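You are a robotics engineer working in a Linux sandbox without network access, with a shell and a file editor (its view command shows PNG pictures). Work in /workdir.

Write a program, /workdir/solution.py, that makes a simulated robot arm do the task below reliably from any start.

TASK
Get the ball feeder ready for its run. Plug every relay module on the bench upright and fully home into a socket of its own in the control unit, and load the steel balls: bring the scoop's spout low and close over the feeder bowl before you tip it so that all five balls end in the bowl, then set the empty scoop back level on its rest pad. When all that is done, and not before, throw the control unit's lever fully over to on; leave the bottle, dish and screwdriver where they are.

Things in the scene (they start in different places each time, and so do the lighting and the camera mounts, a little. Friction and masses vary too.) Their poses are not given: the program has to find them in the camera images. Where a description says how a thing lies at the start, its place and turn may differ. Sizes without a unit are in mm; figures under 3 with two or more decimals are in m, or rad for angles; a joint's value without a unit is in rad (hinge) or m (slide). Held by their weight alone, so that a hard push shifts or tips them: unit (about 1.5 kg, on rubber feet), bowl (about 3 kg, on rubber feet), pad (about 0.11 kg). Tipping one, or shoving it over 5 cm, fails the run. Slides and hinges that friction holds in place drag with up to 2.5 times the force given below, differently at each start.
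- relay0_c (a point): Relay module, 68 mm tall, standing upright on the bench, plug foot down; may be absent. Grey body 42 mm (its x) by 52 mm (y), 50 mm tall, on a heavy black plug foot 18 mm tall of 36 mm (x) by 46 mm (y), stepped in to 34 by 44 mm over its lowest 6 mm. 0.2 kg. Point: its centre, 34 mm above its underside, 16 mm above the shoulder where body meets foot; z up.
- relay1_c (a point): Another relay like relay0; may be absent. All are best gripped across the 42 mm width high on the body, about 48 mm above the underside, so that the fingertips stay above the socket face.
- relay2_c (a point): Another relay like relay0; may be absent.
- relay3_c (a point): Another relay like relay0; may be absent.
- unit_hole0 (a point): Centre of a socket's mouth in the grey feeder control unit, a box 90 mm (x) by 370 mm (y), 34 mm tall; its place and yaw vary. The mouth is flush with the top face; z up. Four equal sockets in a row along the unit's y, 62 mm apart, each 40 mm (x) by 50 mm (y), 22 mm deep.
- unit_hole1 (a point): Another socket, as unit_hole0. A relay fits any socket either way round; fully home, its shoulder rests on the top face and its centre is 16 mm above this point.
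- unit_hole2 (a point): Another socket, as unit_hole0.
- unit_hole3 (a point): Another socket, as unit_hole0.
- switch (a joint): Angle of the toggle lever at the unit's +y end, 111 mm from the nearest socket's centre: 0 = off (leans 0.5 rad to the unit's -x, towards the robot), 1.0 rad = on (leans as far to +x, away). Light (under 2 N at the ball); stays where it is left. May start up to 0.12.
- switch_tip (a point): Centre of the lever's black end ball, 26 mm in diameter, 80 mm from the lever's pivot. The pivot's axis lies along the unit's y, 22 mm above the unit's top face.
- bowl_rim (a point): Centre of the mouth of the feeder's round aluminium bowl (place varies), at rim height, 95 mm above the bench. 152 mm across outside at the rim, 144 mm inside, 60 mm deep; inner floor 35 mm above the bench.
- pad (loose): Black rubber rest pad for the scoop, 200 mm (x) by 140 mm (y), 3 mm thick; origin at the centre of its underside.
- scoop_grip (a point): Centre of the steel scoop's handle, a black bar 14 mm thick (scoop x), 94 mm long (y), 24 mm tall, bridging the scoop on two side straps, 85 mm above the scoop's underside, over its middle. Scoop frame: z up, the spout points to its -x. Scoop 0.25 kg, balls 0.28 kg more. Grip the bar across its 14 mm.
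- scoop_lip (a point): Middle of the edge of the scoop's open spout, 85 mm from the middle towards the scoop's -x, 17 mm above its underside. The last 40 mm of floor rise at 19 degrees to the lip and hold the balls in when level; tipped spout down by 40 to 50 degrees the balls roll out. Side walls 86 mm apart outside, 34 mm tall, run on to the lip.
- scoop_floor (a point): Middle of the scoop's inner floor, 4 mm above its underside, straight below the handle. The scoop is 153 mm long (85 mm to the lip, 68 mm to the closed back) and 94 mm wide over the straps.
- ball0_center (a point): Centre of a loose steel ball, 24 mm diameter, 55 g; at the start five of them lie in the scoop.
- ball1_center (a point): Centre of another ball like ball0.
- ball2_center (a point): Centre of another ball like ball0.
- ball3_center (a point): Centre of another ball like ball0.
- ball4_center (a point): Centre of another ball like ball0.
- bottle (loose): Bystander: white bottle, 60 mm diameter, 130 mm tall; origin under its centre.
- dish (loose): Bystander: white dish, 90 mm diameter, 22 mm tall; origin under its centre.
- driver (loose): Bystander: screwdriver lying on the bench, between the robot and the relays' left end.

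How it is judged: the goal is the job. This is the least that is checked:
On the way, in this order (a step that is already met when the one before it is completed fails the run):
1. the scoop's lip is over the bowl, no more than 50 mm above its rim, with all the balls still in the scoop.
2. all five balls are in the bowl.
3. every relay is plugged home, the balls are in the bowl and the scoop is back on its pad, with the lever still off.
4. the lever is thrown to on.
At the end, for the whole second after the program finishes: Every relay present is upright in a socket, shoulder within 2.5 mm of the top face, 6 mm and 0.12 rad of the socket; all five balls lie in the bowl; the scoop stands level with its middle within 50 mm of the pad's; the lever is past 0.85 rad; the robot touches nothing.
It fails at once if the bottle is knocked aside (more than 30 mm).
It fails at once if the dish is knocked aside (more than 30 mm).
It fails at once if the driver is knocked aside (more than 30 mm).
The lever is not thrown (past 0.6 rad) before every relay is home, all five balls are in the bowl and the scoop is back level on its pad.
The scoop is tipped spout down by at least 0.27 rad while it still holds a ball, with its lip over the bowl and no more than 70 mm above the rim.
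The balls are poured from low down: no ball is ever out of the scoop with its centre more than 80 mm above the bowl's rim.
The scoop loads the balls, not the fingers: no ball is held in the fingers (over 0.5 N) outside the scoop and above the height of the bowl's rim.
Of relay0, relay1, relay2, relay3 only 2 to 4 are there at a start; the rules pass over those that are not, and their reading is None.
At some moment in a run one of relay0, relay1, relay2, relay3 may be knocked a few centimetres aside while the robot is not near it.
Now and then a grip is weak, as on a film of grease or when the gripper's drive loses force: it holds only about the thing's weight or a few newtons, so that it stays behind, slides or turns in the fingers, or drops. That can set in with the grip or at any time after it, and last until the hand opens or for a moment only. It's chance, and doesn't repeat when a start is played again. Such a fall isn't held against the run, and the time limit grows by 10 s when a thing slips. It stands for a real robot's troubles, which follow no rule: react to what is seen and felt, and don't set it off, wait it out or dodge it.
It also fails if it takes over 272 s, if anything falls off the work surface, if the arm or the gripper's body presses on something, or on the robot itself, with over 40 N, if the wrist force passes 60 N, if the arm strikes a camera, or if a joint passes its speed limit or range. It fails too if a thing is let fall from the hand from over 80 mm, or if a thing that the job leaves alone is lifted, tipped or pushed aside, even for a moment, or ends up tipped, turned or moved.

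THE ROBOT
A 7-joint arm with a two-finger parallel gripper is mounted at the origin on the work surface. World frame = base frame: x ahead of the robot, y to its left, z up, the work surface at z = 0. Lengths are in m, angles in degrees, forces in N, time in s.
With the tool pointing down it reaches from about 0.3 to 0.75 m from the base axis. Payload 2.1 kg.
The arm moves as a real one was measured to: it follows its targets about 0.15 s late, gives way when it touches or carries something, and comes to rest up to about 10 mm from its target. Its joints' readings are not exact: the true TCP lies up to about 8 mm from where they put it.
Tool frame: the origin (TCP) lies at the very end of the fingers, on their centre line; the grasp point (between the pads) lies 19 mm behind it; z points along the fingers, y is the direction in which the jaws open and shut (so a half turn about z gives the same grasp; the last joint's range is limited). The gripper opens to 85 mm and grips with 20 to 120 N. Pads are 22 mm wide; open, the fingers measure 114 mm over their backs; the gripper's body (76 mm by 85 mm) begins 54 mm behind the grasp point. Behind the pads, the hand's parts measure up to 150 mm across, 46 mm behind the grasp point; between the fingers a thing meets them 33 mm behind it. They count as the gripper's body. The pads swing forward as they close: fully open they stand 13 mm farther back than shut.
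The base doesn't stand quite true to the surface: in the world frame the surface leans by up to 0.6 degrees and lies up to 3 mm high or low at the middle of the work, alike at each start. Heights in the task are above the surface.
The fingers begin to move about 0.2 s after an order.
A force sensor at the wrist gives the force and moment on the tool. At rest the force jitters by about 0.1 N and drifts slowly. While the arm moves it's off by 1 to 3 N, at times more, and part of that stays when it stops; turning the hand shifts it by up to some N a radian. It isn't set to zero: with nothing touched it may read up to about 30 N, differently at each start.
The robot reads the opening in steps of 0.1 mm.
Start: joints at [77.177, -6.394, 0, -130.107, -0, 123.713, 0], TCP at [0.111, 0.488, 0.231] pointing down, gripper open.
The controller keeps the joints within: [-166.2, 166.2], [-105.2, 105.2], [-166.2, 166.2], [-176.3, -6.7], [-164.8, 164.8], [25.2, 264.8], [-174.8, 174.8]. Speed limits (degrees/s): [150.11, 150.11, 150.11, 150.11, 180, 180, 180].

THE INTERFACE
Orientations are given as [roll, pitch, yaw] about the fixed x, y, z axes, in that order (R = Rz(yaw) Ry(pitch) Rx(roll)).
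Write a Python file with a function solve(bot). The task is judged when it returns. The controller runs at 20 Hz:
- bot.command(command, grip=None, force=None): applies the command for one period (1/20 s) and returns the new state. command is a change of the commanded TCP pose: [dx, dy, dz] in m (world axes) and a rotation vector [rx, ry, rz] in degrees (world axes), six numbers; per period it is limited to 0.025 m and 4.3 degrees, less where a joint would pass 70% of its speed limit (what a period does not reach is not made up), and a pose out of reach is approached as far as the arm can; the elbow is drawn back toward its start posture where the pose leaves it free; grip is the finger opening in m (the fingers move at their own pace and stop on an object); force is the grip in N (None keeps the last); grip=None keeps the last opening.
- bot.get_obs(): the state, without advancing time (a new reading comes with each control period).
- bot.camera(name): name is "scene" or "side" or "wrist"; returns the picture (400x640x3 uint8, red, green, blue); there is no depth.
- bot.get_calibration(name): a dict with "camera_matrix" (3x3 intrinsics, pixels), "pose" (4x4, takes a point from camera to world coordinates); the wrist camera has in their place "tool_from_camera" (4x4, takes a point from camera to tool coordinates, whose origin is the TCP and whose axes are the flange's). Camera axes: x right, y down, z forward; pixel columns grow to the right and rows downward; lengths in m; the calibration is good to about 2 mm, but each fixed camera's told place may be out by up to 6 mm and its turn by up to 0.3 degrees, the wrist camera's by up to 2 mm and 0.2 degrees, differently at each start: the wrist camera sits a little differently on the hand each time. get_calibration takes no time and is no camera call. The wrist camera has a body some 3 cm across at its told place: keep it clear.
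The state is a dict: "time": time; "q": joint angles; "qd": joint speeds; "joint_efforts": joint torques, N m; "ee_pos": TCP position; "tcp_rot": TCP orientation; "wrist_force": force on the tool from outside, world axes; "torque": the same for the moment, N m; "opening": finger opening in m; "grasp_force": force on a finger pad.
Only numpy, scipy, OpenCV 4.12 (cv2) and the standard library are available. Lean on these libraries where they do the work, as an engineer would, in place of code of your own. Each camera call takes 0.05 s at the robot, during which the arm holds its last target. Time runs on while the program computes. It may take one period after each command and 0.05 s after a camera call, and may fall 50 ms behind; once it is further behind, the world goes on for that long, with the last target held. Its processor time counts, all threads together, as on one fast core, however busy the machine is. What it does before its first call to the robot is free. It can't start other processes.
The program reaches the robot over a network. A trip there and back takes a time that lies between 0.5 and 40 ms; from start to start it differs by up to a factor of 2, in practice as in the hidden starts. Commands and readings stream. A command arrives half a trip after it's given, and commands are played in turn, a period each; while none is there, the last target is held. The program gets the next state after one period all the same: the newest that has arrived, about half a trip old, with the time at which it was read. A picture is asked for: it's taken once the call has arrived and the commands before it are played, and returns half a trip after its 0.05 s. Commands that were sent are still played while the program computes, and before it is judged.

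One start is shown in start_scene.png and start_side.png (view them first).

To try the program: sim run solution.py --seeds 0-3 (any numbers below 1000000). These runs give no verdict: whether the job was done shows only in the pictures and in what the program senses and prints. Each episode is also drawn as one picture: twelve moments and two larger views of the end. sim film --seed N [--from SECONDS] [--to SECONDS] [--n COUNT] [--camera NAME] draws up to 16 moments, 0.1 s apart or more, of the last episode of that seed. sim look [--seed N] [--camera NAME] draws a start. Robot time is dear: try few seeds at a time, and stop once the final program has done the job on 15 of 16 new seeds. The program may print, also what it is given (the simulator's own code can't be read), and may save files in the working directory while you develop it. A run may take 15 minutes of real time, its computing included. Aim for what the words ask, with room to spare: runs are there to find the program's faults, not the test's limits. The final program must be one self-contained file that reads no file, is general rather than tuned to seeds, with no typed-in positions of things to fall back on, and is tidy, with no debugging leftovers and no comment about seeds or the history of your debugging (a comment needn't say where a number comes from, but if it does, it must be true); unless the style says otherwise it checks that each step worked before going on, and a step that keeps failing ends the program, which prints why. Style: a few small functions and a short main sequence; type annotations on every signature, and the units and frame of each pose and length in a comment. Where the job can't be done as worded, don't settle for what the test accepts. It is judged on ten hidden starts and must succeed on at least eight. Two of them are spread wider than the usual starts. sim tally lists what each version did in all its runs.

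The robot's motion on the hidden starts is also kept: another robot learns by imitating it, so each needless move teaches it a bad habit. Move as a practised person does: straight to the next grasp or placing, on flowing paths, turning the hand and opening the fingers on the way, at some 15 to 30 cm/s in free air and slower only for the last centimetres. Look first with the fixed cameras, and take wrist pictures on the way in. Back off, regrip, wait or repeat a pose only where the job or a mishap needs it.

```bash
cd /workdir; ls -la; sim --help; nproc; python3 -c "import numpy, scipy, cv2; print(numpy.__version__, scipy.__version__, cv2.__version__)"
```

View /workdir/start_scene.png

View /workdir/start_side.png

```text
total 708
drwxr-xr-x  3 agent agent   4096 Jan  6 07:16 .
drwxr-xr-x 23 root  root    4096 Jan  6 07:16 ..
drwxr-xr-x  2 agent agent   4096 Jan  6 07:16 pics
-rw-r--r--  1 agent agent 387169 Jan  1  1970 start_scene.png
-rw-r--r--  1 agent agent 321450 Jan  1  1970 start_side.png
usage: sim [-h] {run,look,film,tally} ...

positional arguments:
  {run,look,film,tally}

options:
  -h, --help            show this help message and exit
4
2.3.5 1.16.1 4.12.0
```

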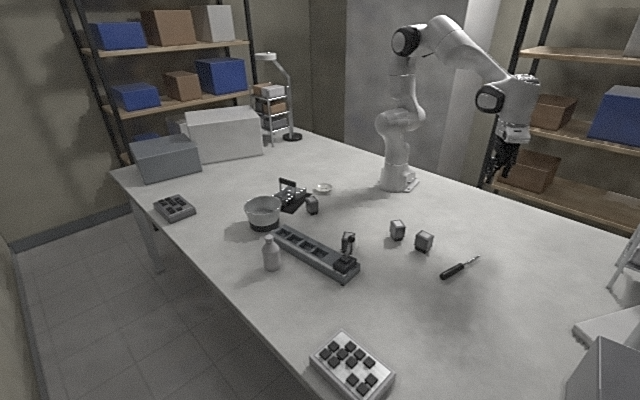

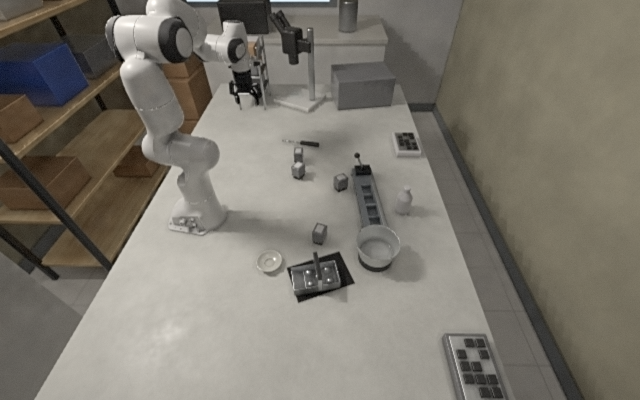

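```bash
cd /workdir; sim run --help; sim look --help; sim film --help; sim tally --help; ls pics; python3 -c "import matplotlib" ; python3 -c "import PIL"
```

```text
usage: sim run [-h] [--seeds SEEDS] [--film] program

positional arguments:
  program

options:
  -h, --help     show this help message and exit
  --seeds SEEDS
  --film
usage: sim look [-h] [--seed SEED] [--camera CAMERA]

options:
  -h, --help       show this help message and exit
  --seed SEED
  --camera CAMERA
usage: sim film [-h] [--seed SEED] [--from START] [--to STOP] [--n N]
                [--camera CAMERA]

options:
  -h, --help       show this help message and exit
  --seed SEED
  --from START
  --to STOP
  --n N
  --camera CAMERA
usage: sim tally [-h] [program]

positional arguments:
  program

options:
  -h, --help  show this help message and exit
Traceback (most recent call last):
  File "<string>", line 1, in <module>
    import matplotlib
ModuleNotFoundError: No module named 'matplotlib'
```

```bash
cd /workdir; mkdir -p data; cat > probe0.py <<'E'
import numpy as np, cv2, pickle, time, glob
def solve(bot):
    o=bot.get_obs(); print(o)
    d={}
    for n in ['scene','side','wrist']:
        c=bot.get_calibration(n); print(n,c)
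        d[n]=(bot.camera(n),c)
    d['obs']=bot.get_obs()
    pickle.dump(d,open('data/s_%d.pkl'%time.time_ns(),'wb'))
E
time sim run probe0.py --seeds 0-0; ls data pics; sim look --seed 1; sim look --seed 1 --camera wrist
```

```text
seed 0: ran (1.46 s)
  peaks (forces smoothed over 0.04 s; joint_speed as a share of its limit): {'wrist_N': 0.04, 'joint_speed': 0.0}
  printed:
    {'time': 0.0, 'q': array([ 7.71759955e+01, -6.43966340e+00,  2.69343333e-03, -1.30164752e+02,
            3.72134447e-06,  1.23702628e+02,  2.64777178e-03]), 'qd': array([-0.10084093, -0.03393668, -0.07173727, -0.00441817,  0.05179196,
            0.16322544,  0.02475241]), 'joint_efforts': array([-1.72090926e-01, -2.65452639e+01, -2.60689246e-01,  2.29987941e+01,
            6.61822295e-01,  2.44272040e+00, -1.22844162e-02]), 'ee_pos': array([0.11086965, 0.48715277, 0.2312407 ]), 'tcp_rot': array([1.79999700e+02, 2.24610417e-02, 7.71760220e+01]), 'wrist_force': array([  3.76388222,   7.31843508, -12.26375294]), 'torque': array([ 0.19479376, -0.23998709, -0.08546653]), 'grasp_force': 0.0, 'opening': 0.085386}
    scene {'camera_matrix': array([[321.46520271,   0.        , 322.94158992],
           [  0.        , 321.46520271, 205.63782858],
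           [  0.        ,   0.        ,   1.        ]]), 'pose': array([[-0.73264326,  0.34217929, -0.58834274,  1.23442197],
           [ 0.68054138,  0.38082521, -0.62596772,  0.80574904],
           [ 0.00986256, -0.85900262, -0.51187619,  0.752914  ],
           [ 0.        ,  0.        ,  0.        ,  1.        ]])}
    side {'camera_matrix': array([[304.30279226,   0.        , 323.56885971],
           [  0.        , 304.30279226, 198.88061771],
           [  0.        ,   0.        ,   1.        ]]), 'pose': array([[ 9.99950405e-01,  6.25103299e-03, -7.75317214e-03,
             4.98404901e-01],
           [ 9.91646038e-03, -6.97035497e-01,  7.16968046e-01,
            -8.33791511e-01],
           [-9.22445288e-04, -7.17009373e-01, -6.97062916e-01,
             8.91156740e-01],
           [ 0.00000000e+00,  0.00000000e+00,  0.00000000e+00,
             1.00000000e+00]])}
    wrist {'camera_matrix': array([[350.64815358,   0.        , 317.32512544],
           [  0.        , 350.64815358, 194.98950859],
           [  0.        ,   0.        ,   1.        ]]), 'tool_from_camera': array([[ 8.70597382e-04,  9.47272827e-01,  3.20426953e-01,
            -8.23340635e-02],
           [-9.99999582e-01,  7.34914652e-04,  5.44374734e-04,
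             7.63403292e-03],
           [ 2.80184930e-04, -3.20427293e-01,  9.47273071e-01,
            -1.42159310e-01],
           [ 0.00000000e+00,  0.00000000e+00,  0.00000000e+00,
             1.00000000e+00]])}
1 run
data:
s_1799219860177363074.pkl

pics:
picture: /workdir/pics/look_1.png
picture: /workdir/pics/look_2.png

real	0m16.089s
user	0m0.071s
sys	0m0.012s
```

View /workdir/pics/look_1.png

View /workdir/pics/look_2.png

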